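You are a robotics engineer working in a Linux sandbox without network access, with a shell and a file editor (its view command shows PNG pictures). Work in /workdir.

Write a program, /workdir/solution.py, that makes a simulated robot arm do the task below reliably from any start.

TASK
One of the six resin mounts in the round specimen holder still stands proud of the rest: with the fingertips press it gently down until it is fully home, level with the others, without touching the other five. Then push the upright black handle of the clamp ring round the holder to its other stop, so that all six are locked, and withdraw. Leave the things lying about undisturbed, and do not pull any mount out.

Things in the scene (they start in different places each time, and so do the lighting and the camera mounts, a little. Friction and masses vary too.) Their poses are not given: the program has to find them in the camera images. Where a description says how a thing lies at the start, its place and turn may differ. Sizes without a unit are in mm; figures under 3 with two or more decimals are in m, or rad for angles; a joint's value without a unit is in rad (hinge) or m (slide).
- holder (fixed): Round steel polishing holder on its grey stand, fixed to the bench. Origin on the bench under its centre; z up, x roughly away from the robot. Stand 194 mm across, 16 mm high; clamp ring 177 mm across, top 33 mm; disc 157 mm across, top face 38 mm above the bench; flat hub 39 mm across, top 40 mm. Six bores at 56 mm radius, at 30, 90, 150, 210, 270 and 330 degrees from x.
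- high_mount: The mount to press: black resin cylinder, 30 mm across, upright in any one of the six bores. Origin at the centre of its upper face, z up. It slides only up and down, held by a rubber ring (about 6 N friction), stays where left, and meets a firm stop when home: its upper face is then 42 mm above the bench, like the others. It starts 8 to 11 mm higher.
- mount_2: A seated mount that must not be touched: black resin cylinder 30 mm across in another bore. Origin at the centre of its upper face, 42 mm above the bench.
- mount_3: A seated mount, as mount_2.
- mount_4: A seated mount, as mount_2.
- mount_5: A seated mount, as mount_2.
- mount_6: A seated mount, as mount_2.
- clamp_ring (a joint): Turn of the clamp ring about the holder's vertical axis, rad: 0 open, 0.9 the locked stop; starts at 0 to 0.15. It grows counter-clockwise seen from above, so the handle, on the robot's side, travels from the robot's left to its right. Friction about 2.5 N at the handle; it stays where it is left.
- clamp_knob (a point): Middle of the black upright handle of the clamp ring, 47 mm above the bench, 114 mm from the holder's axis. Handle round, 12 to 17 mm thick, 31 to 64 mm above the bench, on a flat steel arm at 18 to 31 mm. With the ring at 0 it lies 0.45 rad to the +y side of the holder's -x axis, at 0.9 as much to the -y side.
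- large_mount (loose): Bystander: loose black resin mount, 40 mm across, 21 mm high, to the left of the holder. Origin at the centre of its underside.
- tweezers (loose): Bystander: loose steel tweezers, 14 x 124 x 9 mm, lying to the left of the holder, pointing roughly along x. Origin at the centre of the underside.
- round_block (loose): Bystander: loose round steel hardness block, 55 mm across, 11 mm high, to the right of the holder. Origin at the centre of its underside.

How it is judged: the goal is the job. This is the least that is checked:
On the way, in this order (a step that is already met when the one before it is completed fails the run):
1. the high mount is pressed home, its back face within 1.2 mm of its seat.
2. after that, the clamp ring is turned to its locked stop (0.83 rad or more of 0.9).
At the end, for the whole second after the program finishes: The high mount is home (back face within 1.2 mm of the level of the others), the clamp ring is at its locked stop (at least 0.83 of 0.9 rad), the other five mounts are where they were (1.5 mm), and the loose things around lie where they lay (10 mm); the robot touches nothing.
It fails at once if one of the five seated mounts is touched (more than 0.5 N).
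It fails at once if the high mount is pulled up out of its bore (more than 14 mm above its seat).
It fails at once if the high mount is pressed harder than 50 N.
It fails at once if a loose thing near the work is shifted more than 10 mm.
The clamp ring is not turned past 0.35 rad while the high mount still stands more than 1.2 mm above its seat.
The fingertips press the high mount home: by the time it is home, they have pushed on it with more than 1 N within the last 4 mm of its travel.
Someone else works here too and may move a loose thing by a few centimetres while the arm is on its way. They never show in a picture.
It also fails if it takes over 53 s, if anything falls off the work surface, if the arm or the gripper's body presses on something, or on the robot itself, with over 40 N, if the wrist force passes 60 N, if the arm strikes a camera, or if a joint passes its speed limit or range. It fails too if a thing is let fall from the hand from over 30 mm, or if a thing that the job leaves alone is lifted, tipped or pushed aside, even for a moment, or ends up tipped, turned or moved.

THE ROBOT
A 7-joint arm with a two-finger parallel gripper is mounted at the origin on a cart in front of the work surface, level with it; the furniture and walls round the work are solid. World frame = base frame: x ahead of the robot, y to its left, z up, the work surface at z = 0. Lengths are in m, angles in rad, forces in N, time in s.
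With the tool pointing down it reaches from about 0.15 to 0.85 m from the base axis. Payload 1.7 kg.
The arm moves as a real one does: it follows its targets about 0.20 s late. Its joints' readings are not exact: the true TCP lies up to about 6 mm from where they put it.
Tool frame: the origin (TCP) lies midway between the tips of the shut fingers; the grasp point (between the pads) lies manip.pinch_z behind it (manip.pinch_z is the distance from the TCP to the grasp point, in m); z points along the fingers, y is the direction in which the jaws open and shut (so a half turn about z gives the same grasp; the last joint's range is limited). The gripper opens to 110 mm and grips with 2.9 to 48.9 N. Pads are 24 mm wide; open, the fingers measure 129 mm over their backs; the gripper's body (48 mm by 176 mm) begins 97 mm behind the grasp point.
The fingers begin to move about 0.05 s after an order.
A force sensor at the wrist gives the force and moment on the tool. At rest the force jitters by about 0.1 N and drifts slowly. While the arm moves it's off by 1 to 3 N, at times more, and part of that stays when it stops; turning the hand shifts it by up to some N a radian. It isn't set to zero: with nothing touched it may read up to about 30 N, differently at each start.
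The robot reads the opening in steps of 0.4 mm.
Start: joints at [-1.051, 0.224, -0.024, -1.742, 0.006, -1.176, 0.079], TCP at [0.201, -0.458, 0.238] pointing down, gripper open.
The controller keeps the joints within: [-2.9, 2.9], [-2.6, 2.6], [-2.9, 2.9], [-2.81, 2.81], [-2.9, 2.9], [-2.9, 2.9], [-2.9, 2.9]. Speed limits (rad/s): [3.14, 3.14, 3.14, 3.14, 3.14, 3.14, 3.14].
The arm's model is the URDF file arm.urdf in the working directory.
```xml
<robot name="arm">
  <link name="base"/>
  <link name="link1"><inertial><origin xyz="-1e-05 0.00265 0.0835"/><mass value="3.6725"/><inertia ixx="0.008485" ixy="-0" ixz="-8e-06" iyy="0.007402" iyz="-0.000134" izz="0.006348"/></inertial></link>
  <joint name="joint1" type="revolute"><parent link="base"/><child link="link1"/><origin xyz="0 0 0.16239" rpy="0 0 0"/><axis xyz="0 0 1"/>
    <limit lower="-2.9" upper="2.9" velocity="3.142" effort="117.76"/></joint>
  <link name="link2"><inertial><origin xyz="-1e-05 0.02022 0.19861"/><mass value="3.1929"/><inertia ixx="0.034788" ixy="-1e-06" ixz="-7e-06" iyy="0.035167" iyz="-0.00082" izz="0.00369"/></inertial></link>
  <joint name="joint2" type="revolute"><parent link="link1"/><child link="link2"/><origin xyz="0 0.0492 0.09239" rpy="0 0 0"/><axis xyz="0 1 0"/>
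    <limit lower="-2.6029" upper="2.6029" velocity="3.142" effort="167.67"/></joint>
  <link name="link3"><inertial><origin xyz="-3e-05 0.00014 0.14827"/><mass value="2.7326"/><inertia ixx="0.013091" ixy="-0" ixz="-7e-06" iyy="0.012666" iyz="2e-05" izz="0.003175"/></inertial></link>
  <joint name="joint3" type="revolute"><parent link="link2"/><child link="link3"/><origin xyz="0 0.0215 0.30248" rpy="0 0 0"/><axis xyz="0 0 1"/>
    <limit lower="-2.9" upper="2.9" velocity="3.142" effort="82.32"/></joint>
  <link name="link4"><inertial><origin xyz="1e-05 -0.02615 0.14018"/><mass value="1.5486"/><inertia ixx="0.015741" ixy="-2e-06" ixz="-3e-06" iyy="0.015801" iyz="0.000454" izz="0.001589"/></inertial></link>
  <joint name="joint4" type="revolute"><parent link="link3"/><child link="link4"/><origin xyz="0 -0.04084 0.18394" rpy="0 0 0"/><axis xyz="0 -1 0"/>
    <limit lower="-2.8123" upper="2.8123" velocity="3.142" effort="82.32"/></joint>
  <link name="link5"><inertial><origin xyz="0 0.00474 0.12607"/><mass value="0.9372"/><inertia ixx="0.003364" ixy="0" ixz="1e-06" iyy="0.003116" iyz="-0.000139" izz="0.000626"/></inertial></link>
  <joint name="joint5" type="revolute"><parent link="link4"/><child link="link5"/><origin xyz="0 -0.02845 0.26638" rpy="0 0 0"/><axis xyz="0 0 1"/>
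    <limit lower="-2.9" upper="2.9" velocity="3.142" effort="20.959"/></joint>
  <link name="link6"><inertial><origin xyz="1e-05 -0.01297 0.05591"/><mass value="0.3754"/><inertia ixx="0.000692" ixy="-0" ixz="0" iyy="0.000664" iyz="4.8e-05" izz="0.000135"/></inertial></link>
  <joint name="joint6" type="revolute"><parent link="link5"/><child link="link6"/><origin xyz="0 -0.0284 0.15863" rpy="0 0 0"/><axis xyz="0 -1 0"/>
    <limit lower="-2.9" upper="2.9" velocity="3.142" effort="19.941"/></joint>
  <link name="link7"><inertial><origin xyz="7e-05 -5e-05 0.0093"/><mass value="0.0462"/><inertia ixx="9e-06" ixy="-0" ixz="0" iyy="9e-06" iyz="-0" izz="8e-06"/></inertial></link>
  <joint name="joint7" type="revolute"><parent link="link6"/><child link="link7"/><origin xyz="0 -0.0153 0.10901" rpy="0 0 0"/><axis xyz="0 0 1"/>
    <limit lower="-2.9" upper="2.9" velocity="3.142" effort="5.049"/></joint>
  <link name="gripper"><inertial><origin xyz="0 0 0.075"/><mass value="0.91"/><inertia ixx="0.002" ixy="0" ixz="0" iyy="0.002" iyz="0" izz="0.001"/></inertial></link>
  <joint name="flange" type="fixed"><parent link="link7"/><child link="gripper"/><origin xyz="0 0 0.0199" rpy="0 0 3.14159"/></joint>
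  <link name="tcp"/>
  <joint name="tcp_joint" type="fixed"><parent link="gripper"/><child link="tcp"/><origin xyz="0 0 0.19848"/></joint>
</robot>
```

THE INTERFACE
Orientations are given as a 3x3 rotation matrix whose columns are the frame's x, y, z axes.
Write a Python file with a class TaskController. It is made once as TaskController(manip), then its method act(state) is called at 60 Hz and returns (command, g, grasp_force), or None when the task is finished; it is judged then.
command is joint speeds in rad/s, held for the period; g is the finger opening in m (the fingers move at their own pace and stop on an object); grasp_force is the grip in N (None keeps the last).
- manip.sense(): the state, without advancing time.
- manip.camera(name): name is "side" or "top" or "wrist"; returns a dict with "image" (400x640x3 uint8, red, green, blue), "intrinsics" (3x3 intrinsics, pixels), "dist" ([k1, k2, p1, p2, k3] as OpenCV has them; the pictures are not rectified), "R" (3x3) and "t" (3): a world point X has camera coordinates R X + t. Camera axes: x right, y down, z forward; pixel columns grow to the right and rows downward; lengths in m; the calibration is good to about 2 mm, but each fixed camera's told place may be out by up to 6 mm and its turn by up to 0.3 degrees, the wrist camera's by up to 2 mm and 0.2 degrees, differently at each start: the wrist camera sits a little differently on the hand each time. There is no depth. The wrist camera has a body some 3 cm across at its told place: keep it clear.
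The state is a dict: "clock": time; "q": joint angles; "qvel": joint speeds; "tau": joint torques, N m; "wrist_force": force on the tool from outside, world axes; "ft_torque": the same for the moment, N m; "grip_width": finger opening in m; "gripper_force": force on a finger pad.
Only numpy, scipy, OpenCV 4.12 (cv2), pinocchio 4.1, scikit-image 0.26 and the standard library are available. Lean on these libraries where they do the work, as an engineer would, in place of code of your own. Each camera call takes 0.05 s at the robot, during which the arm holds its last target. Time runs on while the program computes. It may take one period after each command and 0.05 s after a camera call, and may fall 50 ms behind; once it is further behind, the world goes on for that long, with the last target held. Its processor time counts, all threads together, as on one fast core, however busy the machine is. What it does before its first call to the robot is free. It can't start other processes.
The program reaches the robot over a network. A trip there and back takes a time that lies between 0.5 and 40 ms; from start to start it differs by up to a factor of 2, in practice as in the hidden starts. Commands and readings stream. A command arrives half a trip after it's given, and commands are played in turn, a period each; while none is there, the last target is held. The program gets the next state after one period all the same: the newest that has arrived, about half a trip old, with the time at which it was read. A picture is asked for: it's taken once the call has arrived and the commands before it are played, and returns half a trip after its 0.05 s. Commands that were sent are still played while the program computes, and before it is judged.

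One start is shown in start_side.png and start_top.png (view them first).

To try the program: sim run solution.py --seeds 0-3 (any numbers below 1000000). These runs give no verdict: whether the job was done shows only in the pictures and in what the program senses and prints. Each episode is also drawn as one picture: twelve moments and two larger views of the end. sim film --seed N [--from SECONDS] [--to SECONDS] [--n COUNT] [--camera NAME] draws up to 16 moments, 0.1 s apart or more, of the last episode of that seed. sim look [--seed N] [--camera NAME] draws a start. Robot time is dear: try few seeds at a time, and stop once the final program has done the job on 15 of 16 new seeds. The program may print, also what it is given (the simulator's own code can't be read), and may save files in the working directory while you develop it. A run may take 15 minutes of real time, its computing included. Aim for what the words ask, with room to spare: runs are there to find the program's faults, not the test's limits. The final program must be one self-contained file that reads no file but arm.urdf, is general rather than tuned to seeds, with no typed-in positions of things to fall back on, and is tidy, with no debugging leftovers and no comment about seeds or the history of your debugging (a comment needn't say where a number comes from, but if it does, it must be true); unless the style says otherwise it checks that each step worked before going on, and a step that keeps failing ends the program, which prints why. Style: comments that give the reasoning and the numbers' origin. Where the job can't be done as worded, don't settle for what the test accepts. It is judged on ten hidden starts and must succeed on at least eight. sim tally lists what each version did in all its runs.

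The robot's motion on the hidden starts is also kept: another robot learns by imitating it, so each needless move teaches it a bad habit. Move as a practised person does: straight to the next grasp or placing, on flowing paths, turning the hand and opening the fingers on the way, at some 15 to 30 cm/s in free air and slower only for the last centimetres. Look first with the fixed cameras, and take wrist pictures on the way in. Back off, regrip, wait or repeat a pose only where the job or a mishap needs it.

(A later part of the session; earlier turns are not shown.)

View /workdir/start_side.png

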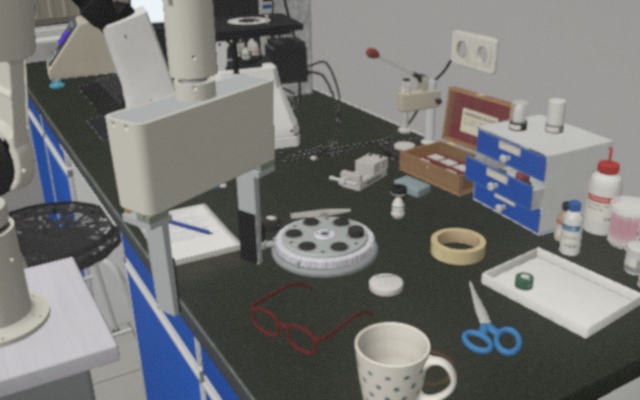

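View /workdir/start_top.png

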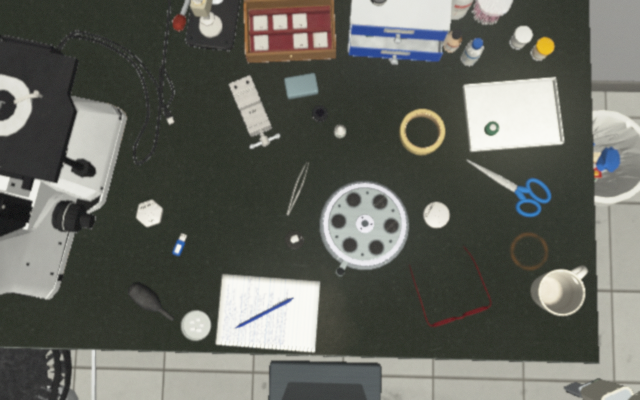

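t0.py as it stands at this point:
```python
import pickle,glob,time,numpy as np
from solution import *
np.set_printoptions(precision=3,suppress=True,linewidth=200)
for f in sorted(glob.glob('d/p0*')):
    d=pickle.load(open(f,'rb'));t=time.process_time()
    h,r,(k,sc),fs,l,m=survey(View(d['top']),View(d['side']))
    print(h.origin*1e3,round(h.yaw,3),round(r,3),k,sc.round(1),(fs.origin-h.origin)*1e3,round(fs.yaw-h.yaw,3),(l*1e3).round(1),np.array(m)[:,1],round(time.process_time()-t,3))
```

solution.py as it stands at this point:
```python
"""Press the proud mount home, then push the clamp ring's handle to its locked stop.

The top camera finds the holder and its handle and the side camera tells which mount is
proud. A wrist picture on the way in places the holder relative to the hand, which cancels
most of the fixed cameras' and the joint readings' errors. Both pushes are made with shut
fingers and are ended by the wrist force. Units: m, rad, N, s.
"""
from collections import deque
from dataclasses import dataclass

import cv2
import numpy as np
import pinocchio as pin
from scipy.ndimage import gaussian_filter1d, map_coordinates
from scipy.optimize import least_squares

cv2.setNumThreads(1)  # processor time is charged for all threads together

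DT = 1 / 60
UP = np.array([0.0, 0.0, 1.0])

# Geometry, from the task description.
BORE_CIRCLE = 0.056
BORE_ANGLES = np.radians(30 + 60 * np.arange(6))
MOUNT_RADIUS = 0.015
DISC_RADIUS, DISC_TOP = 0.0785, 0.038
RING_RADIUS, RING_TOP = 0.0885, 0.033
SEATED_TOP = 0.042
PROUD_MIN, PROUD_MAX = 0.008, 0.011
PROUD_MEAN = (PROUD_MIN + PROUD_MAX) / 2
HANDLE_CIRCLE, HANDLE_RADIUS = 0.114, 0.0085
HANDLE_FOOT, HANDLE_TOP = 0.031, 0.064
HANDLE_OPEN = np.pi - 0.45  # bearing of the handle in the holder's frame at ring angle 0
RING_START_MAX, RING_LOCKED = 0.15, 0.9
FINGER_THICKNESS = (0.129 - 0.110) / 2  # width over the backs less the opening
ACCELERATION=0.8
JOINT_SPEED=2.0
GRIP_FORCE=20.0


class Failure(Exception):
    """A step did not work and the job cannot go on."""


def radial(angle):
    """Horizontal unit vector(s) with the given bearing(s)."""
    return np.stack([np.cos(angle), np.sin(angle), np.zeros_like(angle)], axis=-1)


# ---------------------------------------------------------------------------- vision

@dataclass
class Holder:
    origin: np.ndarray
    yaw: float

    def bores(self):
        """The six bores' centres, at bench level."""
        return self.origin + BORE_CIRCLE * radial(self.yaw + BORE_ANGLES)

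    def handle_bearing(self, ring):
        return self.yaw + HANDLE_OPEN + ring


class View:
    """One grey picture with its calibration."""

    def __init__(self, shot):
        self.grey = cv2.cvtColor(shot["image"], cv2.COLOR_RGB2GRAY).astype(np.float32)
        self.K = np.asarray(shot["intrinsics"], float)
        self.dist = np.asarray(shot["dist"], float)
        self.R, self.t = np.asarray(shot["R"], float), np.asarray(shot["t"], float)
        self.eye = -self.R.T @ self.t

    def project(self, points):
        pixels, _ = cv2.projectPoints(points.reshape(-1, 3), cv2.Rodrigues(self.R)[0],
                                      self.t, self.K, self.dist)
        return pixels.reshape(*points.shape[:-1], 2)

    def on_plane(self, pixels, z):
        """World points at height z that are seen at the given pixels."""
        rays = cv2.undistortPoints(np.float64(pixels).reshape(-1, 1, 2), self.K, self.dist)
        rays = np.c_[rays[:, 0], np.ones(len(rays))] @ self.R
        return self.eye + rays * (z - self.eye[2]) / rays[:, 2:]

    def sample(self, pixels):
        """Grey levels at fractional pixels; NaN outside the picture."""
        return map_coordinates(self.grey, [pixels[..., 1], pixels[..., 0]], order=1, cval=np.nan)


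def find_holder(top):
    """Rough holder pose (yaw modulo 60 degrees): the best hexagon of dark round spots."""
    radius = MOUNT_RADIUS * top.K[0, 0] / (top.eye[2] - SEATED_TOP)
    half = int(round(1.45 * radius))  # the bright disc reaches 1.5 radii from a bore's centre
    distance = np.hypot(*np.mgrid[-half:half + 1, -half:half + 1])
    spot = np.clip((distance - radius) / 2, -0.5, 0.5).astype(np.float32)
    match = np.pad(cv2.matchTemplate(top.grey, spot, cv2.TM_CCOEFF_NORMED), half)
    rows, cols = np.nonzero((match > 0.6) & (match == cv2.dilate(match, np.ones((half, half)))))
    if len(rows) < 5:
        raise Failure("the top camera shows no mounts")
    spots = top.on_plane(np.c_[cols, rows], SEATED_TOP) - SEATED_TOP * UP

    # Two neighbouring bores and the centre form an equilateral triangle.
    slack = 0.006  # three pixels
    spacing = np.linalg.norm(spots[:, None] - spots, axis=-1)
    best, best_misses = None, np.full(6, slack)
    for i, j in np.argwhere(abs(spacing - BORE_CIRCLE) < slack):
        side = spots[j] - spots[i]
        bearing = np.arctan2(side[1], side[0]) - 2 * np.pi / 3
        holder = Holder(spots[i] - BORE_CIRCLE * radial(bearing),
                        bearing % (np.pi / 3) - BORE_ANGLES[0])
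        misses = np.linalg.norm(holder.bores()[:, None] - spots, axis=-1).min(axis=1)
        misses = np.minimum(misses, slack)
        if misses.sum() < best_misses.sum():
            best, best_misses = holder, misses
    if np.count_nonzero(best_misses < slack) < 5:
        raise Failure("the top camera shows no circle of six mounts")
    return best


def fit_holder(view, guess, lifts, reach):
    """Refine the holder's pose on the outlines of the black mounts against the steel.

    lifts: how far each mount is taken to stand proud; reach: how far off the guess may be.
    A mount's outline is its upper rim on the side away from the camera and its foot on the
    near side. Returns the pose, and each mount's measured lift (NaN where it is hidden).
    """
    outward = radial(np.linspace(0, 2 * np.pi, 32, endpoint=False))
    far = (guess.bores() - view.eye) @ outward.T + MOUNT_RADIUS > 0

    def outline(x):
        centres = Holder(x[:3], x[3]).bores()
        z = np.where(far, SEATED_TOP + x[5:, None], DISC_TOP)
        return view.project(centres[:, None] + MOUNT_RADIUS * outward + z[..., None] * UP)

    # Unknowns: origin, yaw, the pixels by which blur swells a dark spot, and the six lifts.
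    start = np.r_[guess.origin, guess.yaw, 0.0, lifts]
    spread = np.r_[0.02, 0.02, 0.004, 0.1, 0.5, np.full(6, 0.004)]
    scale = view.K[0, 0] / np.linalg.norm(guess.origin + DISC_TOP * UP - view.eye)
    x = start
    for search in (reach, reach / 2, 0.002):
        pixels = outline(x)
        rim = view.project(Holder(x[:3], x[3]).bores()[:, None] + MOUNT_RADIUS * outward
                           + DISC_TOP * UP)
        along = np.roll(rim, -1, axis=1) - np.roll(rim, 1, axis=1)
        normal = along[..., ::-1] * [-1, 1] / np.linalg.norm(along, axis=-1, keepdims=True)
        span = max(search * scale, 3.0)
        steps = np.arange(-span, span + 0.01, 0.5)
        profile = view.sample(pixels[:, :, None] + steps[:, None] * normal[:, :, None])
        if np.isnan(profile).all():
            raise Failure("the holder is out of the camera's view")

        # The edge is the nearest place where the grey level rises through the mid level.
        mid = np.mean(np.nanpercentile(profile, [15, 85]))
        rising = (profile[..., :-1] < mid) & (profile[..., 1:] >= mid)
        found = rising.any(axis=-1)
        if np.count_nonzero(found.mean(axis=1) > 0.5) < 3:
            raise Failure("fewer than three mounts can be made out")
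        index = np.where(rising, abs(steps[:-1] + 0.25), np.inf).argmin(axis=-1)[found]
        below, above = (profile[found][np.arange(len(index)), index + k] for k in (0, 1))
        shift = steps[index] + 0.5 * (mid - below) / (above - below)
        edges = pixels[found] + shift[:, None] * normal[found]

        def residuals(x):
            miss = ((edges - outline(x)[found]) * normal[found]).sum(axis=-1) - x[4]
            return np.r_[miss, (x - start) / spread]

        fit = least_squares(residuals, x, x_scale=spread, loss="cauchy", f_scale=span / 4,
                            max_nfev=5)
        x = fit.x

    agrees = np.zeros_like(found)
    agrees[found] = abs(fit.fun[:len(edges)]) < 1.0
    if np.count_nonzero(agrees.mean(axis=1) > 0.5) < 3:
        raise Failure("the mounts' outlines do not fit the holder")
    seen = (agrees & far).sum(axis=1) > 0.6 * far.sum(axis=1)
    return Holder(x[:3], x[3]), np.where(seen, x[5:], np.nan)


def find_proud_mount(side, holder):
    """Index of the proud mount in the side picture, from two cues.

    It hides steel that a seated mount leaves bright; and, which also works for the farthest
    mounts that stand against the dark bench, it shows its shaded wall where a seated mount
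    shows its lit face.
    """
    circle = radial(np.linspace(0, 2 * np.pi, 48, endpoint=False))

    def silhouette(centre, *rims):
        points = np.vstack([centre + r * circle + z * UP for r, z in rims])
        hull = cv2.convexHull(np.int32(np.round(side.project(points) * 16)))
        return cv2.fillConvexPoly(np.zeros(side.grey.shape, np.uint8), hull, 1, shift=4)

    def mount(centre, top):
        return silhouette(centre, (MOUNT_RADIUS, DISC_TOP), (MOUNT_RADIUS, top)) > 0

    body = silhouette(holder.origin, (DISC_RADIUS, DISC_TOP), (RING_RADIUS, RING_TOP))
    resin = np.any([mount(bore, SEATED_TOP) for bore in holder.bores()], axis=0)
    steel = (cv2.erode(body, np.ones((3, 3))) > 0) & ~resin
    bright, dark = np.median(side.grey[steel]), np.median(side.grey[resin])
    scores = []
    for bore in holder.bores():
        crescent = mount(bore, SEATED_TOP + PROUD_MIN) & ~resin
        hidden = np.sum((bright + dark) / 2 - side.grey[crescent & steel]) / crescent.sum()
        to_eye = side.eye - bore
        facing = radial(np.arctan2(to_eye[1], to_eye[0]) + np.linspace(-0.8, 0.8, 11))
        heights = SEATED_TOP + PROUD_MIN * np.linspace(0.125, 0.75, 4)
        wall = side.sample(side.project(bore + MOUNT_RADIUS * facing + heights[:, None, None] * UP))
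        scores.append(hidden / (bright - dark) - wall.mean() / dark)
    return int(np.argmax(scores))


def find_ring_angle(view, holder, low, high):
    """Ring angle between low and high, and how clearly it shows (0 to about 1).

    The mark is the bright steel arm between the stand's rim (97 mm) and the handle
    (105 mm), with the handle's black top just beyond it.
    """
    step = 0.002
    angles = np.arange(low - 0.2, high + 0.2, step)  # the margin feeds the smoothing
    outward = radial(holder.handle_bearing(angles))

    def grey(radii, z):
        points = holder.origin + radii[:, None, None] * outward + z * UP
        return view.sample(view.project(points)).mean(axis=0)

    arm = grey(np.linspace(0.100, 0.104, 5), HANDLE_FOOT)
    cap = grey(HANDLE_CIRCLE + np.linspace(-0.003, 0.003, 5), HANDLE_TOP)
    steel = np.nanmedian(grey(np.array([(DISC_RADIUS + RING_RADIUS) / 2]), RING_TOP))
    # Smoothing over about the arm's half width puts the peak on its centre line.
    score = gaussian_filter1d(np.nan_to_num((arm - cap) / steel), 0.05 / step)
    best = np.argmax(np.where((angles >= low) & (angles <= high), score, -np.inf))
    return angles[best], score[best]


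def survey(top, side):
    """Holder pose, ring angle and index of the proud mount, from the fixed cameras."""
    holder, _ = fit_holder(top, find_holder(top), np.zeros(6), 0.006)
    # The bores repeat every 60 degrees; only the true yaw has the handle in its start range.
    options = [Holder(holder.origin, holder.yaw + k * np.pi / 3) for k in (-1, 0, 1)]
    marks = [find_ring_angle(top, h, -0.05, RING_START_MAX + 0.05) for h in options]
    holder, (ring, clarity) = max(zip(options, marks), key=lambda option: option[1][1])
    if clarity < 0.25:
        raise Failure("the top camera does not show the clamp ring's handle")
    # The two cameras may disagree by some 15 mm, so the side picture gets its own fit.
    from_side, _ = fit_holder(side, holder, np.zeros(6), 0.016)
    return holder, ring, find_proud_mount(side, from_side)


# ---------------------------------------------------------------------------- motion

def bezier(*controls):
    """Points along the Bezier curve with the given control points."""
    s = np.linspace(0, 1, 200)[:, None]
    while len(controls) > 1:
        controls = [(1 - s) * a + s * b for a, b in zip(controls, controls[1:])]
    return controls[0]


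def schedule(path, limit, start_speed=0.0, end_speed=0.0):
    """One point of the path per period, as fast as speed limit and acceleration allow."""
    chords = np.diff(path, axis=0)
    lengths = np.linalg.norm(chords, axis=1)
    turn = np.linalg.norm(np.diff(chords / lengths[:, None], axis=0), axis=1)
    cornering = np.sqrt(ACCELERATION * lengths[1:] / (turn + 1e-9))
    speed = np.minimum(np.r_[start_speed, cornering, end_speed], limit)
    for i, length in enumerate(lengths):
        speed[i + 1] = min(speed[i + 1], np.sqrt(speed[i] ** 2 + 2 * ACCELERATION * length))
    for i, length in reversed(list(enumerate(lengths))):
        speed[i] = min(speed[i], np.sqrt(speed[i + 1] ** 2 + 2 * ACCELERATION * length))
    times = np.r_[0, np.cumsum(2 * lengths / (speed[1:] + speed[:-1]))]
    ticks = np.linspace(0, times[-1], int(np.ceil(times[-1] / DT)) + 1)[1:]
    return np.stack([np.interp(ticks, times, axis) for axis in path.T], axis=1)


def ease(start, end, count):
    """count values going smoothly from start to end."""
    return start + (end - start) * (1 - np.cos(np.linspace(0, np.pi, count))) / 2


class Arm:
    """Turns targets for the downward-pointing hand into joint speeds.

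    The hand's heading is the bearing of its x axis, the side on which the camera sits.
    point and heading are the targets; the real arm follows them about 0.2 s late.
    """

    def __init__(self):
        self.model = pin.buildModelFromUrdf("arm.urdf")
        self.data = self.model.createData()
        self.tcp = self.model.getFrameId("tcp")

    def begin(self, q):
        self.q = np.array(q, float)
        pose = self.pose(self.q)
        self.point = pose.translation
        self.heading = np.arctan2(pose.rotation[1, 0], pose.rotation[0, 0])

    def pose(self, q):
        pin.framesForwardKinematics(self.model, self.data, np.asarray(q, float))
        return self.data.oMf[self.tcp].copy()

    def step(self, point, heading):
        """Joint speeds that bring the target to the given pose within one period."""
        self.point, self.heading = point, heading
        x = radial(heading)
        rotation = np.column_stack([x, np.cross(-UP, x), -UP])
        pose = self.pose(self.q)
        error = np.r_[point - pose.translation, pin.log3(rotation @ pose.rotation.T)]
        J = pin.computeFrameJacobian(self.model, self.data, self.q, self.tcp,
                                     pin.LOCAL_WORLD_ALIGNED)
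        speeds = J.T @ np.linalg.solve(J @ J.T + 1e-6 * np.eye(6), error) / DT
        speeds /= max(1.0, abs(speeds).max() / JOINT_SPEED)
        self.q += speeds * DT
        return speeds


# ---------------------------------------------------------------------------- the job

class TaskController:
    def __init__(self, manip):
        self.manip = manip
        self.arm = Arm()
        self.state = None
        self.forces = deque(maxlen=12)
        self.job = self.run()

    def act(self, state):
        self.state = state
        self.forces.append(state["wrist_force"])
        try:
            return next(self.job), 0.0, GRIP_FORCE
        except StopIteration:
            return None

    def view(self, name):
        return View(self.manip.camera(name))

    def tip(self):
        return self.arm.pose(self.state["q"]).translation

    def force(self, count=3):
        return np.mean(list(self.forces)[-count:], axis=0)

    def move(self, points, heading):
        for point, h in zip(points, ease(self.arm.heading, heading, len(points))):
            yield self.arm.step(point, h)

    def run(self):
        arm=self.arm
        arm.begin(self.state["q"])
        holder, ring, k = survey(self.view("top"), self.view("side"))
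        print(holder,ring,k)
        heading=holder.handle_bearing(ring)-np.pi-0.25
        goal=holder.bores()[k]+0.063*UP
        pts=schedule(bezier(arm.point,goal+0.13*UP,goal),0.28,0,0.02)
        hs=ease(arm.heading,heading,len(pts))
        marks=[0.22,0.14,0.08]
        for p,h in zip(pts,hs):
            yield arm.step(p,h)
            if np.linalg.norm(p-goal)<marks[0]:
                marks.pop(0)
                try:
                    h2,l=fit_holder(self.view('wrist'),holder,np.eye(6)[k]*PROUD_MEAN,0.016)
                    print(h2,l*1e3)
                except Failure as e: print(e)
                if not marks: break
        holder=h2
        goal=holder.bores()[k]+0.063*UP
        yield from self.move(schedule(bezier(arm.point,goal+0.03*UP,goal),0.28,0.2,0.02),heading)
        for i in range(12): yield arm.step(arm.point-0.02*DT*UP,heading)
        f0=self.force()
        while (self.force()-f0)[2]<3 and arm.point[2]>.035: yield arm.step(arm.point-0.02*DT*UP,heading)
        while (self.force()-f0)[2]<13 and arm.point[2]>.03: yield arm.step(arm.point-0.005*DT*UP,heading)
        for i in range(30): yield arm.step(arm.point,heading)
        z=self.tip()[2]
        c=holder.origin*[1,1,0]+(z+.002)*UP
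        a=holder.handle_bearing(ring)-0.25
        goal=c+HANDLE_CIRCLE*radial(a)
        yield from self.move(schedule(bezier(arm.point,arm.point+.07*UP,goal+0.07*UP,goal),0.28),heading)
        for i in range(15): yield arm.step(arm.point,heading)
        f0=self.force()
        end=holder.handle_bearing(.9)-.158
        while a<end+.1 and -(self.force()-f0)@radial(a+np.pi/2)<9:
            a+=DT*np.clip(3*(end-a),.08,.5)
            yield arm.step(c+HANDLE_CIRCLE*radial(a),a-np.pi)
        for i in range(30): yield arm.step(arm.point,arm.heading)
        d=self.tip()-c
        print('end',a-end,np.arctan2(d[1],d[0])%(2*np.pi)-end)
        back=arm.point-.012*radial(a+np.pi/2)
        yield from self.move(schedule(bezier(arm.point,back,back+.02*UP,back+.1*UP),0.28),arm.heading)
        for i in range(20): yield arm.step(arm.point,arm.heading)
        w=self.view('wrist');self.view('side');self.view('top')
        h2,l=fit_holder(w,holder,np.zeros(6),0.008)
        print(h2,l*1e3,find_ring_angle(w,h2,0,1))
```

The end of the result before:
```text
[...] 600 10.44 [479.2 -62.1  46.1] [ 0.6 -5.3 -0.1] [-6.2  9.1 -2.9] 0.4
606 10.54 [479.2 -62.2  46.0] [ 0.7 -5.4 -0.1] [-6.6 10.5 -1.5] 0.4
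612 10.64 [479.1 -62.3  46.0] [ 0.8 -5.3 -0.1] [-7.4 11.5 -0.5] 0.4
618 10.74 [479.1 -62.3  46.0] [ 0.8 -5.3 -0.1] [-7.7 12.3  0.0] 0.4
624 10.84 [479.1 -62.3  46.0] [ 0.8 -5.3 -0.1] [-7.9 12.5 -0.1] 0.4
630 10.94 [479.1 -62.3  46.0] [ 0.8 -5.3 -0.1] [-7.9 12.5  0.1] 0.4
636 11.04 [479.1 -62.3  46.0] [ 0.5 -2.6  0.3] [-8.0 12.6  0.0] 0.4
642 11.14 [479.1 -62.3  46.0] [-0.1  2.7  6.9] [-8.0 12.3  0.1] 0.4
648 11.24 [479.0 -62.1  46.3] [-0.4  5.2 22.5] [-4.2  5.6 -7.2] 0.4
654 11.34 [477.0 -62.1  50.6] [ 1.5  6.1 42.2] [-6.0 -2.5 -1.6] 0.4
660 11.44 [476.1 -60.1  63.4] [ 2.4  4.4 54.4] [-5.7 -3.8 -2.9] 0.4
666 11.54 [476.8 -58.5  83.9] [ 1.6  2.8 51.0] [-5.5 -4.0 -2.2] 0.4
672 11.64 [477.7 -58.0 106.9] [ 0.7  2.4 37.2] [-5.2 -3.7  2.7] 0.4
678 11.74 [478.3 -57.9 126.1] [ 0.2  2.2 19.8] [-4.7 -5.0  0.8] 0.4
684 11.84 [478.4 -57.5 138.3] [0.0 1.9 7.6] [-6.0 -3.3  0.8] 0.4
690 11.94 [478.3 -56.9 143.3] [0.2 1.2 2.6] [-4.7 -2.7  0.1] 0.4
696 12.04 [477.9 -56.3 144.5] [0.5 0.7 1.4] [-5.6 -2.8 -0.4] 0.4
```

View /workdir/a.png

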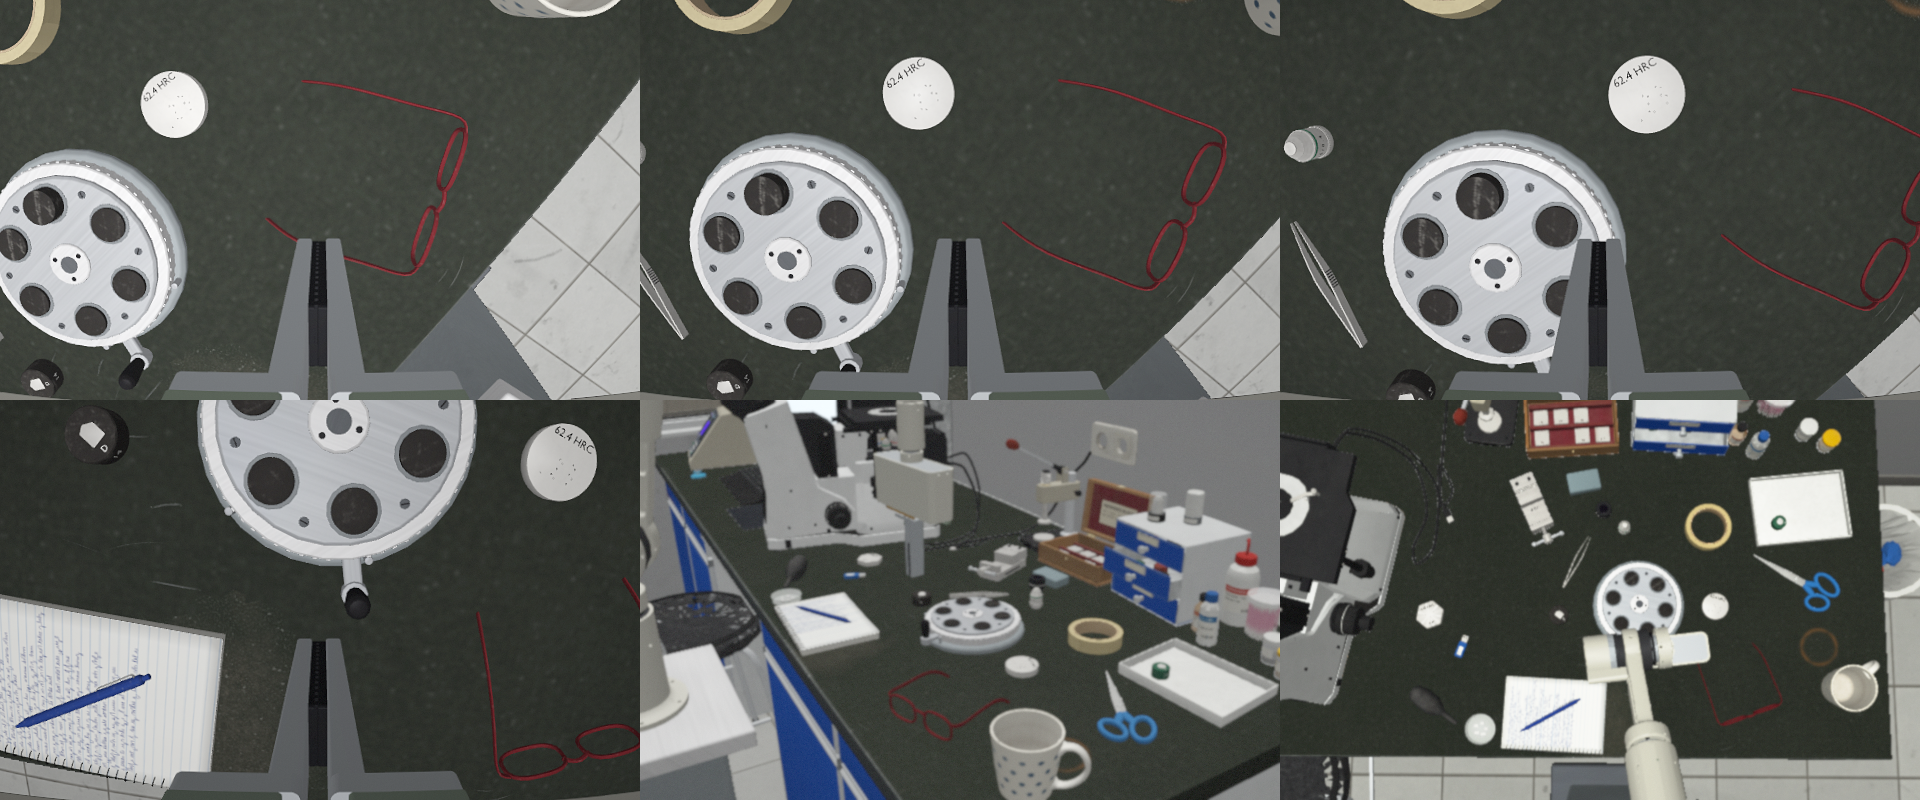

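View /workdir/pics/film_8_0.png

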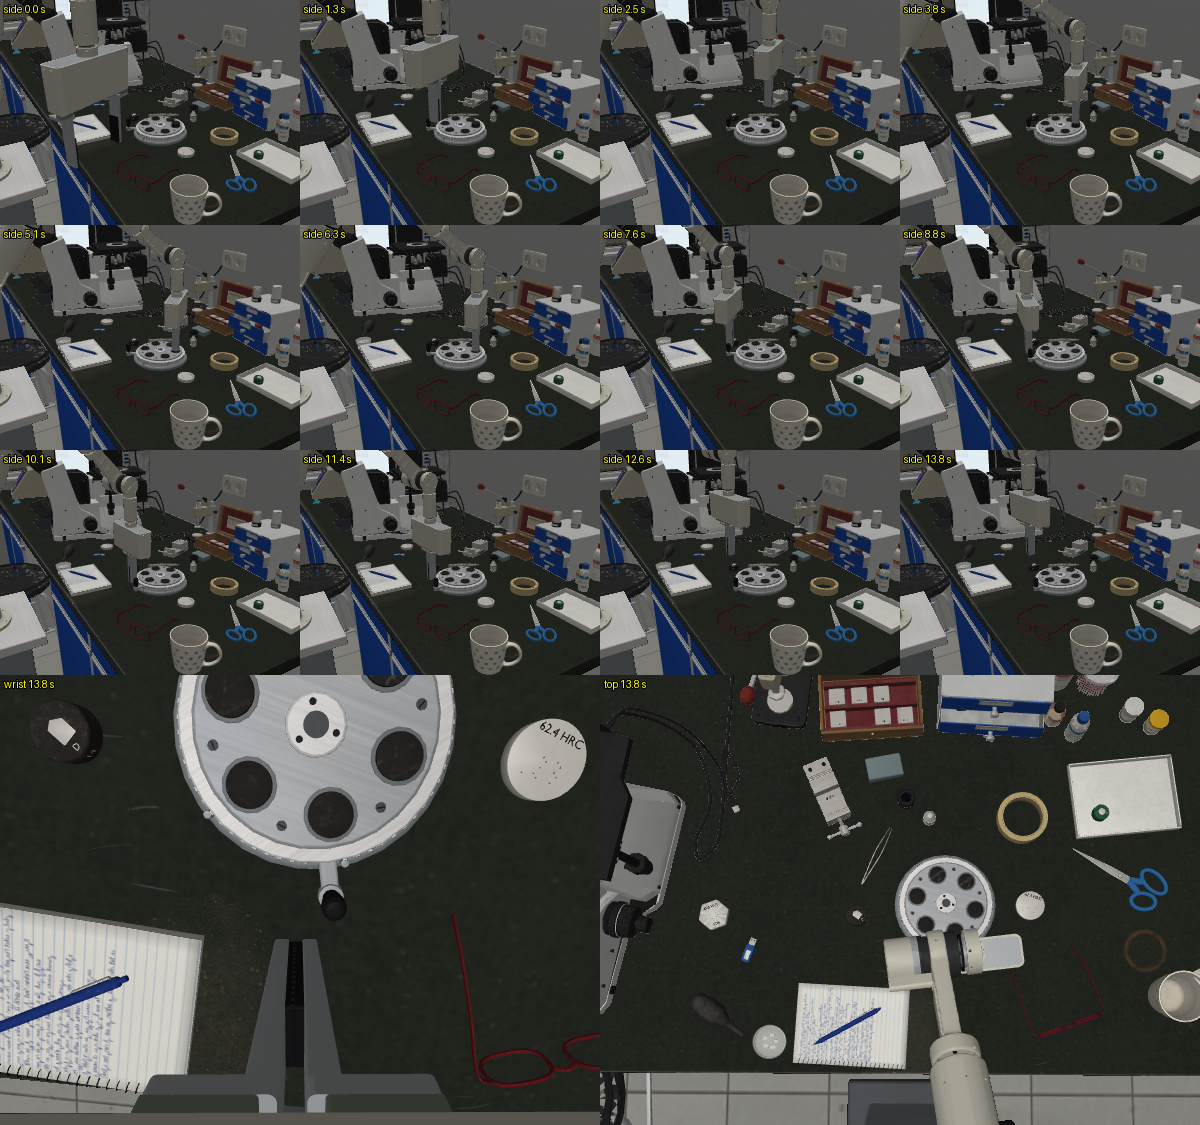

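```bash
cd /workdir; python3 - <<'E'
import pickle,glob,cv2,numpy as np
L=pickle.load(open(glob.glob('d/r_*41664.pkl')[0],'rb'))
im=L['cam'][3][2]['image']
cv2.imwrite('a.png',cv2.resize(im[140:360,40:280],None,fx=4,fy=4,interpolation=cv2.INTER_NEAREST)[...,::-1])
g=cv2.cvtColor(im,cv2.COLOR_RGB2GRAY)
np.set_printoptions(linewidth=250)
print(g[219,170:226]);print(g[193,98:156]);print(g[298:346,164])
E
sim film --seed 1 --from 2.2 --to 2.8 --n 2 --camera wrist
```

View /workdir/a.png

View /workdir/pics/film_8_1.png

```text
[206 206 206 205 205 208 187 161 144  84  55  58  58  59  57  60  60  58  60  69  75  70  65  63  63  64  60  60  63  62  63  61  60  61  61  63  64  62  61  65  68  67  62  61  61  61  63  30 101 168 161 151 199 214 212 212]
[200 200 201 204 205 191  44  53  58  56  58  56  57  57  56  56  58  56  59  57  63  87 105  93  89  98  93  75  68  74  69  68  70  63  59  59  62  65  65  65  64  67  66  49  30  33  44  34  32  29  32  97 163 157 147 179 209 208]
[202 201 199 200 164 148 153 162  21  29  56  62  58  58  56  58  59  58  57  57  63  63  60  58  61  59  58  57  58  57  58  57  57  57  56  58  59  56  56  53  65 161 195 194 195 232 231 230]
picture: /workdir/pics/part_0_1.png
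```

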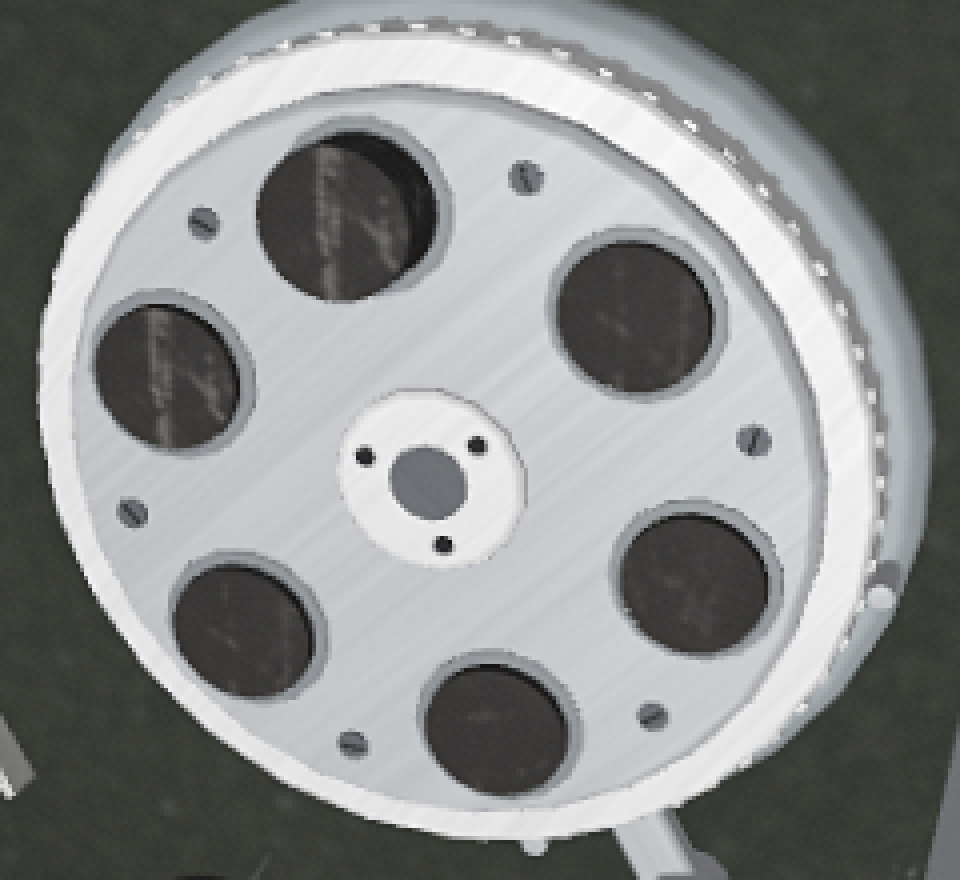

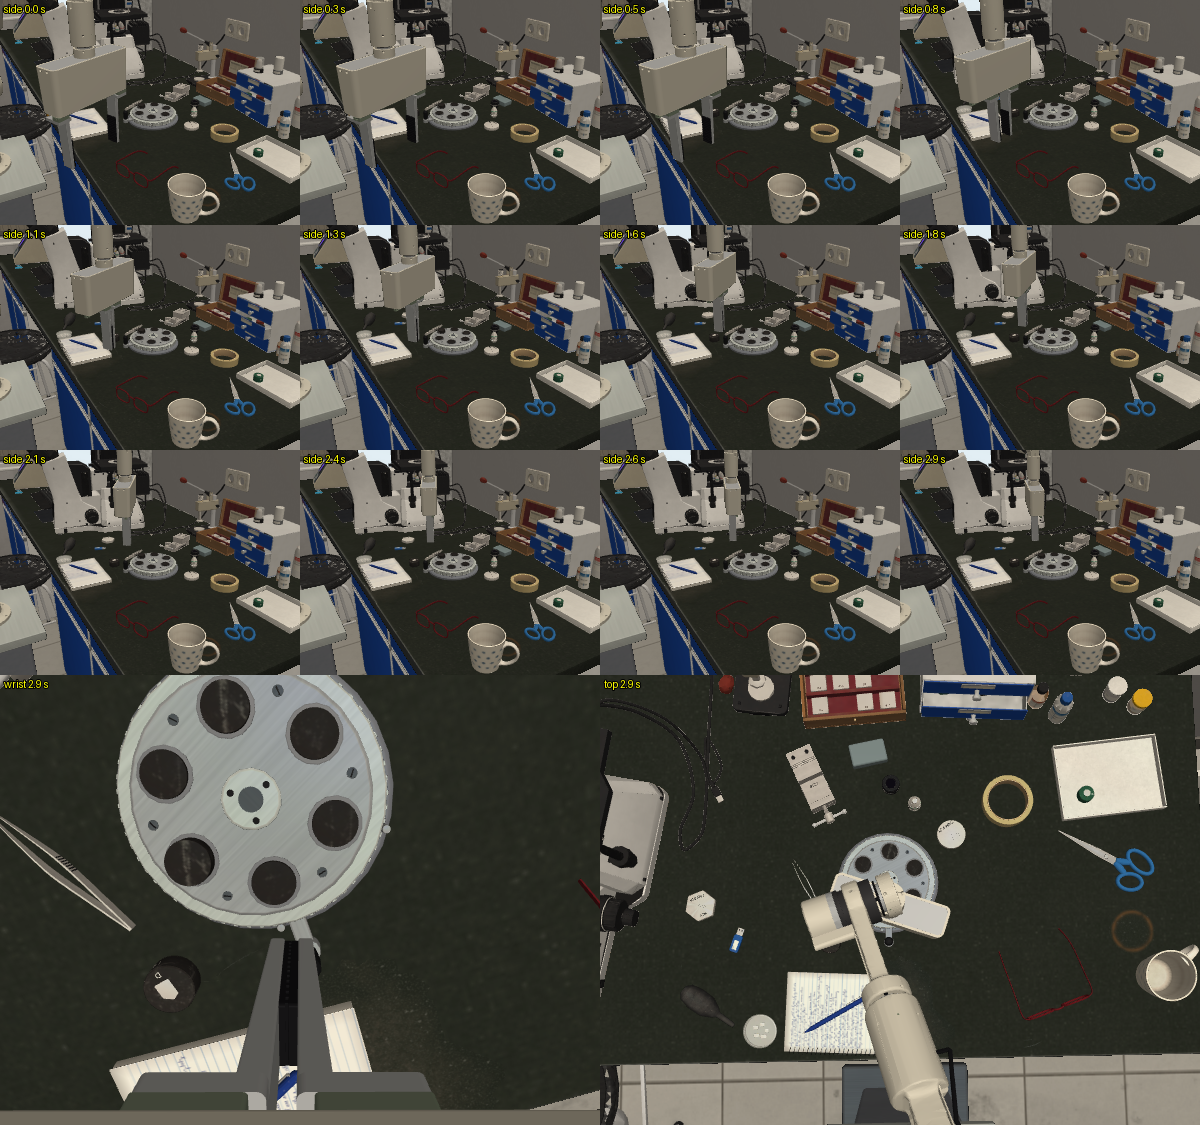

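```bash
cd /workdir; python3 - <<'E'
s=open('solution.py').read()
a=s.index('def fit_holder'); b=s.index('def find_proud_mount')
s=s[:a]+'''def find_edges(view, pixels, normals, span):
    """Resin-to-steel edges within span pixels along the normals: (found, their pixels).

    The edge is the steepest rise in the logarithm of the grey level, which prefers the
    black resin's edge to the outer edge of the grey collar round each bore.
    """
    steps = np.arange(-span - 1, span + 1.01, 0.5)
    profile = view.sample(pixels[..., None, :] + steps[:, None] * normals[..., None, :])
    profile = np.log(profile + 10)  # the offset keeps noise in the black from counting
    rise = np.nan_to_num(profile[..., 4:] - profile[..., :-4])  # over two pixels
    steps = steps[2:-2]
    found = rise.max(axis=-1) > 0.2
    rise = rise[found]
    peak = steps[np.argmax(rise * (1 - 0.3 * (steps / span) ** 2), axis=-1)]
    weight = np.maximum(rise, 0) ** 2 * (abs(steps - peak[:, None]) < 1.6)
    shift = weight @ steps / weight.sum(axis=-1)
    return found, pixels[found] + shift[:, None] * normals[found]


def fit_holder(view, guess, lifts, reach):
    """Refine the holder's pose on the outlines of the black mounts against the steel.

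    lifts: how far each mount is taken to stand proud; reach: how far off the guess may be.
    A mount's outline is its upper rim on the side away from the camera and its foot on the
    near side. Returns the pose, and each mount's measured lift (NaN where it is hidden).
    """
    outward = radial(np.linspace(0, 2 * np.pi, 24, endpoint=False))
    far = (guess.bores() - view.eye) @ outward.T + MOUNT_RADIUS > 0

    def circles(x, z):
        centres = Holder(x[:3], x[3]).bores()
        return view.project(centres[:, None] + MOUNT_RADIUS * outward + z * UP)

    def outline(x):
        return circles(x, np.where(far, SEATED_TOP + x[5:, None], DISC_TOP)[..., None])

    # Unknowns: origin, yaw, the pixels by which blur shifts an edge, and the six lifts.
    # A loose pull towards the start values holds those that the picture does not show.
    start = np.r_[guess.origin, guess.yaw, 0.0, lifts]
    spread = np.r_[0.02, 0.02, 0.004, 0.1, 0.5, np.full(6, 0.004)]
    pixels_per_metre = view.K[0, 0] / np.linalg.norm(guess.origin + DISC_TOP * UP - view.eye)
    x = start
    for search in (reach, reach / 2, 0.002):
        feet = circles(x, DISC_TOP)
        along = np.roll(feet, -1, axis=1) - np.roll(feet, 1, axis=1)
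        normals = along[..., ::-1] * [-1, 1] / np.linalg.norm(along, axis=-1, keepdims=True)
        span = max(search * pixels_per_metre, 3.0)
        found, edges = find_edges(view, outline(x), normals, span)

        def residuals(x):
            miss = ((edges - outline(x)[found]) * normals[found]).sum(axis=-1) - x[4]
            return np.r_[miss, (x - start) / spread]

        fit = least_squares(residuals, x, x_scale=spread, loss="cauchy", f_scale=span / 4,
                            max_nfev=8)
        x = fit.x

    agrees = np.zeros_like(found)
    agrees[found] = abs(fit.fun[:len(edges)]) < 1.0
    if np.count_nonzero(agrees.mean(axis=1) > 0.5) < 3:
        raise Failure("the mounts' outlines do not fit the holder")
    seen = (agrees & far).sum(axis=1) > 0.6 * far.sum(axis=1)
    return Holder(x[:3], x[3]), np.where(seen, x[5:], np.nan)


'''+s[b:]
s=s.replace('''ACCELERATION=0.8
JOINT_SPEED=2.0
GRIP_FORCE=20.0
''','''# While the back of a finger pushes the handle, the TCP trails it by this angle.
TRAIL = (FINGER_THICKNESS + HANDLE_RADIUS) / HANDLE_CIRCLE

# Motion.
TRAVEL_SPEED = 0.27
ACCELERATION = 0.8
JOINT_SPEED = 2.0  # well under the limit of 3.14
LAG = 0.2  # the arm follows its targets this late
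GRIP_FORCE = 20.0  # above the firmest push on the handle, so the shut fingers stay put
# Horizontal distances from the holder for the wrist picture and, should it be of no use,
# for two more. At the first the holder is in full view and not yet behind the fingers.
LOOK_DISTANCES = (0.18, 0.15, 0.12)
# Error allowed for after the wrist picture: twice its calibration error (2 mm and 0.2 deg).
POSE_MARGIN = 0.006


@dataclass(frozen=True)
class Push:
    """How to push a part against friction as far as its stop."""
    name: str
    speed: float  # while the stop is still far off
    landing: float  # speed on meeting the stop
    firm: float  # force that only the stop can give: about twice the friction or more
    limit: float  # force at which the part counts as jammed


# After a push is halted the force still grows by landing speed * lag * stiffness. The arm's
# stiffness was measured as 5.5 N/mm downwards and 2.3 N/mm sideways: some 8 N and 5 N.
PRESS = Push("the mount", speed=0.025, landing=0.007, firm=12.0, limit=28.0)
TURN = Push("the clamp ring", speed=0.08, landing=0.012, firm=7.5, limit=18.0)
''')
a=s.index('class TaskController')
s=s[:a]+'''class TaskController:
    """The steps are generators that yield one period's joint speeds at a time."""

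    def __init__(self, manip):
        self.manip = manip
        self.arm = Arm()
        self.tips = deque(maxlen=7)  # measured TCP over the last 0.1 s
        self.forces = deque(maxlen=12)  # wrist force over the last 0.2 s
        self.job = None

    def act(self, state):
        if self.job is None:
            self.arm.begin(state["q"])
            self.job = self.run()
        self.tips.append(self.arm.pose(state["q"]).translation)
        self.forces.append(np.array(state["wrist_force"]))
        speeds = next(self.job, None)
        return None if speeds is None else (speeds, 0.0, GRIP_FORCE)

    def run(self):
        try:
            holder, ring, proud = self.look_around()
            holder, proud = yield from self.reach_mount(holder, ring, proud)
            holder = yield from self.press_mount(holder)
            ring = yield from self.lock_ring(holder, ring)
            print(f"Done: the mount is home and the clamp ring is at {ring:.2f} rad.")
        except Failure as failure:
            print(f"Stopped: {failure}.")
            if self.arm.point[2] < 2 * HANDLE_TOP:
                yield from self.move(bezier(self.arm.point, self.arm.point + 0.1 * UP))
            yield from self.settle()

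    def view(self, camera):
        return View(self.manip.camera(camera))

    def move(self, path, heading=None, start_speed=0.0, end_speed=0.0):
        """Travel along the path, turning the hand to the heading on the way."""
        points = schedule(path, start_speed, end_speed)
        heading = self.arm.heading if heading is None else heading
        for point, turn in zip(points, ease(self.arm.heading, heading, len(points))):
            yield self.arm.step(point, turn)

    def settle(self):
        """Let the arm catch up with its target."""
        for _ in range(round(1.5 * LAG / DT)):
            yield self.arm.step(self.arm.point, self.arm.heading)

    def push(self, push, pose_at, distance):
        """Advance along pose_at(s) until a firm stop, which is expected at s = distance.

        The stop shows as a firm force together with a standstill at about the right place.
        """
        zero = np.mean(self.forces, axis=0)  # the sensor has an offset; nothing is touched yet
        s, speed = 0.0, PRESS.speed
        while True:
            ahead = (pose_at(s + 1e-4)[0] - pose_at(s)[0]) / 1e-4
            force = (zero - np.mean(list(self.forces)[-3:], axis=0)) @ ahead
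            to_go = distance - s + (self.arm.point - self.tips[-1]) @ ahead
            pace = (self.tips[-1] - self.tips[0]) @ ahead / (DT * (len(self.tips) - 1))
            if force > push.firm and pace < push.landing / 4 and abs(to_go) < POSE_MARGIN:
                return
            if force > push.limit:
                raise Failure(f"{push.name} is jammed {to_go * 1000:.0f} mm before its stop")
            if to_go < -POSE_MARGIN:
                raise Failure(f"the stop of {push.name} was not felt")
            # Closing the remaining distance at 4/s slows the arm in time despite its lag.
            wanted = np.clip(4 * (distance - s), push.landing, push.speed)
            if force > push.firm:
                wanted = push.landing / 2 if abs(to_go) < POSE_MARGIN else push.landing
            speed = min(wanted, speed + ACCELERATION * DT / 4)
            s += speed * DT
            yield self.arm.step(*pose_at(s))

    def look_around(self):
        """Survey the scene with the fixed cameras, with fresh pictures if that fails."""
        for tries_left in (2, 1, 0):
            try:
                return survey(self.view("top"), self.view("side"))
            except Failure:
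                if not tries_left:
                    raise

    def reach_mount(self, holder, ring, proud):
        """Swoop to just above the proud mount, correcting the aim from a wrist picture.

        The hand takes the heading it will need at the handle, so it only ever turns one way.
        """
        def above_mount():
            return holder.bores()[proud] + (SEATED_TOP + PROUD_MAX + POSE_MARGIN) * UP

        heading = behind_handle(holder, ring) - np.pi
        goal = above_mount()
        # The control point above the goal keeps the hand high over the things on the bench
        # and ends the curve straight downwards.
        points = schedule(bezier(self.arm.point, goal + 0.13 * UP, goal), 0.0, PRESS.speed)
        headings = ease(self.arm.heading, heading, len(points))
        looks = list(LOOK_DISTANCES)
        for i in range(len(points)):
            if looks and np.linalg.norm((self.tips[-1] - holder.origin)[:2]) < looks[0]:
                try:
                    holder, proud = inspect(self.view("wrist"), holder, proud)
                except Failure:
                    looks.pop(0)
                    if not looks:
                        raise
                else:
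                    looks.clear()
                    points[i:] += ease(0, 1, len(points) - i)[:, None] * (above_mount() - goal)
            yield self.arm.step(points[i], headings[i])
        return holder, proud

    def press_mount(self, holder):
        """Press straight down to the mount's stop. Returns the holder at the height felt."""
        start, heading = self.arm.point, self.arm.heading
        yield from self.push(PRESS, lambda s: (start - s * UP, heading),
                             start[2] - holder.origin[2] - SEATED_TOP)
        return Holder(np.r_[holder.origin[:2], self.tips[-1][2] - SEATED_TOP], holder.yaw)

    def lock_ring(self, holder, ring):
        """Push the handle to its stop, withdraw, and look whether it is there."""
        for _ in range(2):
            yield from self.turn_ring(holder, ring)
            ring, clarity = find_ring_angle(self.view("wrist"), holder, 0.0, RING_LOCKED + 0.1)
            if clarity < MIN_CLARITY:
                raise Failure("the handle cannot be seen after the push")
            if ring > RING_LOCKED - POSE_MARGIN / HANDLE_CIRCLE:
                return ring
        raise Failure(f"the clamp ring stays at {ring:.2f} rad")

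    def turn_ring(self, holder, ring):
        # With the fingertips 44 mm up, a finger's flat back covers 20 mm of the handle and
        # clears its steel arm by 13 mm and the loose things, wherever they lie, by 23 mm.
        centre = holder.origin + 0.044 * UP
        first = behind_handle(holder, ring)
        last = holder.handle_bearing(RING_LOCKED) - TRAIL

        def pose_at(s):
            bearing = first + s / HANDLE_CIRCLE
            return centre + HANDLE_CIRCLE * radial(bearing), bearing - np.pi

        # An arch, upright at both ends, that passes well above the mounts and the handle.
        entry, heading = pose_at(0.0)
        rise = 0.07 * UP
        yield from self.move(bezier(self.arm.point, self.arm.point + rise, entry + rise, entry),
                             heading, end_speed=PRESS.speed)
        yield from self.push(TURN, pose_at, (last - first) * HANDLE_CIRCLE)

        # Ease off the handle before rising, so that the finger does not drag on it.
        clear = self.arm.point + 0.014 * radial(self.arm.heading + np.pi / 2)
        yield from self.move(bezier(self.arm.point, clear, clear, clear + 0.1 * UP))
        yield from self.settle()
'''
s=s.replace('def schedule(path, limit, start_speed=0.0, end_speed=0.0)','def schedule(path, start_speed, end_speed)').replace('end_speed], limit)','end_speed], TRAVEL_SPEED)')
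s=s.replace('clarity < 0.25','clarity < MIN_CLARITY').replace('''POSE_MARGIN = 0.006
''','''POSE_MARGIN = 0.006
MIN_CLARITY = 0.2  # the handle scores about 0.45 in find_ring_angle, the bare bench about 0
''')
s=s.replace('''

# ---------------------------------------------------------------------------- motion
''','''

def inspect(wrist, holder, proud):
    """Holder pose and index of the proud mount, as a wrist picture corrects them."""
    holder, lifts = fit_holder(wrist, holder, PROUD_MEAN * np.eye(6)[proud], 0.016)
    print('DBG',proud,holder,lifts*1e3)
    raised = np.flatnonzero(lifts - np.nanmedian(lifts) > PROUD_MEAN / 2)
    if len(raised) == 1:
        return holder, raised[0]
    if len(raised) == 0 and np.isnan(lifts[proud]):
        return holder, proud
    raise Failure("the cameras disagree on which mount is proud")


# ---------------------------------------------------------------------------- motion

def behind_handle(holder, ring):
    """Bearing at which the fingers come down: with a gap of 10 mm to the handle."""
    return holder.handle_bearing(ring) - TRAIL - 0.010 / HANDLE_CIRCLE

''')
open('solution.py','w').write(s)
E
cat > t0.py <<'E'
import pickle,glob,time,numpy as np
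from solution import *
np.set_printoptions(precision=4,suppress=True,linewidth=200)
for f in sorted(glob.glob('d/p0*')):
    d=pickle.load(open(f,'rb'));t=time.process_time()
    h,r,k=survey(View(d['top']),View(d['side']))
    print(h.origin*1e3,round(h.yaw,3),round(r,3),k,round(time.process_time()-t,3))
for f in sorted(glob.glob('d/r_*')):
    C=pickle.load(open(f,'rb'))['cam']
    h,r,k=survey(View(C[0][2]),View(C[1][2]));print(f,h,r,k)
    t=time.process_time();inspect(View(C[2][2]),h,k);print(time.process_time()-t)
E
OMP_NUM_THREADS=1 OPENBLAS_NUM_THREADS=1 python3 t0.py
```

```text
[603.5962  34.8537   0.2277] 0.126 0.026 0 0.142
[601.7774  40.9509  -0.9221] 0.44 0.01 1 0.158
[571.4175   3.193    0.8527] -0.193 0.12 5 0.162
[593.5728 -50.577   -0.1113] -0.228 0.14 5 0.131
[594.1535  53.1231  -0.8064] -0.015 0.094 3 0.126
[602.5611  16.0124  -2.2803] -0.256 0.066 1 0.139
d/r_1799188483_41664.pkl Holder(origin=array([ 0.5936, -0.0506, -0.0001]), yaw=np.float64(-0.22818484427172325)) 0.14000000000000035 5
DBG 5 Holder(origin=array([ 0.5924, -0.0545,  0.0042]), yaw=np.float64(-0.22159917301237134)) [    nan -1.2977 -1.5375 -1.3181 -1.0964  9.4012]
0.05180476700000014
```

```bash
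cd /workdir; python3 - <<'E'
s=open('solution.py').read()
a=s.index('    x = start\n'); b=s.index('    agrees = np.zeros_like')
s=s[:a]+'''    feet = circles(start, DISC_TOP)
    along = np.roll(feet, -1, axis=1) - np.roll(feet, 1, axis=1)
    normals = along[..., ::-1] * [-1, 1] / np.linalg.norm(along, axis=-1, keepdims=True)

    def across(x):
        return (outline(x) * normals).sum(axis=-1).ravel() + x[4]

    # The model is all but linear, so one Jacobian serves throughout: the arm is kept waiting less.
    slopes = approx_fprime(start, across, 1e-5)
    x = start
    for search in (reach, reach / 2, 0.002):
        span = max(search * pixels_per_metre, 3.0)
        found, edges = find_edges(view, outline(x), normals, span)
        measured, used = (edges * normals[found]).sum(axis=-1), found.ravel()
        jacobian = np.vstack([slopes[used], np.diag(1 / spread)])
        fit = least_squares(lambda x: np.r_[across(x)[used] - measured, (x - start) / spread], x,
                            jac=lambda x: jacobian.copy(), x_scale=spread, loss="cauchy",
                            f_scale=span / 4, max_nfev=12)
        x = fit.x

'''+s[b:]
s=s.replace('import least_squares','import approx_fprime, least_squares')
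s=s.replace('''POSE_MARGIN:
                return
''','''POSE_MARGIN:
                print('DBG',push.name,'to_go %.1f force %.1f'%(to_go*1e3,force))
                return
''')
open('solution.py','w').write(s)
E
OMP_NUM_THREADS=1 OPENBLAS_NUM_THREADS=1 python3 t0.py && cat solution.py wrap.txt > dev.py && sim run dev.py --seeds 1-4
```

```text
[603.5989  34.8531   0.2268] 0.126 0.026 0 0.065
[601.7786  40.9516  -0.9253] 0.44 0.01 1 0.059
[571.4182   3.193    0.8458] -0.193 0.12 5 0.06
[593.5735 -50.5773  -0.1133] -0.228 0.14 5 0.06
[594.1542  53.1232  -0.8115] -0.015 0.094 3 0.054
[602.5631  16.0146  -2.3003] -0.256 0.066 1 0.065
d/r_1799188483_41664.pkl Holder(origin=array([ 0.5936, -0.0506, -0.0001]), yaw=np.float64(-0.2281833545044717)) 0.14000000000000035 5
DBG 5 Holder(origin=array([ 0.5924, -0.0545,  0.0042]), yaw=np.float64(-0.22159889845778152)) [    nan -1.2942 -1.5342 -1.3152 -1.0931  9.4042]
0.018773335999999974
seed 1: ran (11.15 s)
  peaks (forces smoothed over 0.04 s; joint_speed as a share of its limit): {'wrist_N': 16.98, 'joint_speed': 0.25}
  printed:
    DBG 1 Holder(origin=array([0.6101, 0.0322, 0.0049]), yaw=np.float64(0.4411892406354991)) [-1.5106  7.305  -1.8987 -1.8134 -1.2258 -1.2037]
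    DBG the mount to_go -3.1 force 12.3
    DBG the clamp ring to_go -1.4 force 8.8
    Done: the mount is home and the clamp ring is at 0.89 rad.
    d/r_1799188736_11547.pkl
seed 2: ran (10.44 s)
  peaks (forces smoothed over 0.04 s; joint_speed as a share of its limit): {'wrist_N': 15.67, 'joint_speed': 0.26}
  printed:
    DBG 5 Holder(origin=array([ 0.57  , -0.0008,  0.0023]), yaw=np.float64(-0.1932864244258162)) [-1.2474 -1.4916 -1.6252 -1.6272 -1.5711  8.3791]
    DBG the mount to_go -0.4 force 12.0
    DBG the clamp ring to_go -0.4 force 7.6
    Done: the mount is home and the clamp ring is at 0.90 rad.
    d/r_1799188738_3123.pkl
seed 3: ran (11.27 s)
  peaks (forces smoothed over 0.04 s; joint_speed as a share of its limit): {'wrist_N': 17.12, 'joint_speed': 0.25}
  printed:
    DBG 0 Holder(origin=array([0.608 , 0.0359, 0.005 ]), yaw=np.float64(0.1252000367276225)) [ 9.0556 -1.1564 -1.4216 -1.2256 -1.1408 -0.8434]
    DBG the mount to_go -3.0 force 12.5
    DBG the clamp ring to_go 0.7 force 8.0
    Done: the mount is home and the clamp ring is at 0.88 rad.
    d/r_1799188741_37571.pkl
seed 4: ran (10.72 s)
  peaks (forces smoothed over 0.04 s; joint_speed as a share of its limit): {'wrist_N': 17.62, 'joint_speed': 0.25}
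  printed:
    DBG 1 Holder(origin=array([0.6114, 0.0079, 0.0028]), yaw=np.float64(-0.24991277301502424)) [-1.0754  8.3206 -1.4907 -1.6042 -1.2508 -1.0741]
    DBG the mount to_go -0.9 force 12.9
    DBG the clamp ring to_go 1.4 force 7.6
    Done: the mount is home and the clamp ring is at 0.88 rad.
    d/r_1799188741_94065.pkl
seed 1 drawn, picture: /workdir/pics/film_12_1.png
seed 2 drawn, picture: /workdir/pics/film_12_2.png
seed 3 drawn, picture: /workdir/pics/film_12_3.png
seed 4 drawn, picture: /workdir/pics/film_12_4.png
4 run
```

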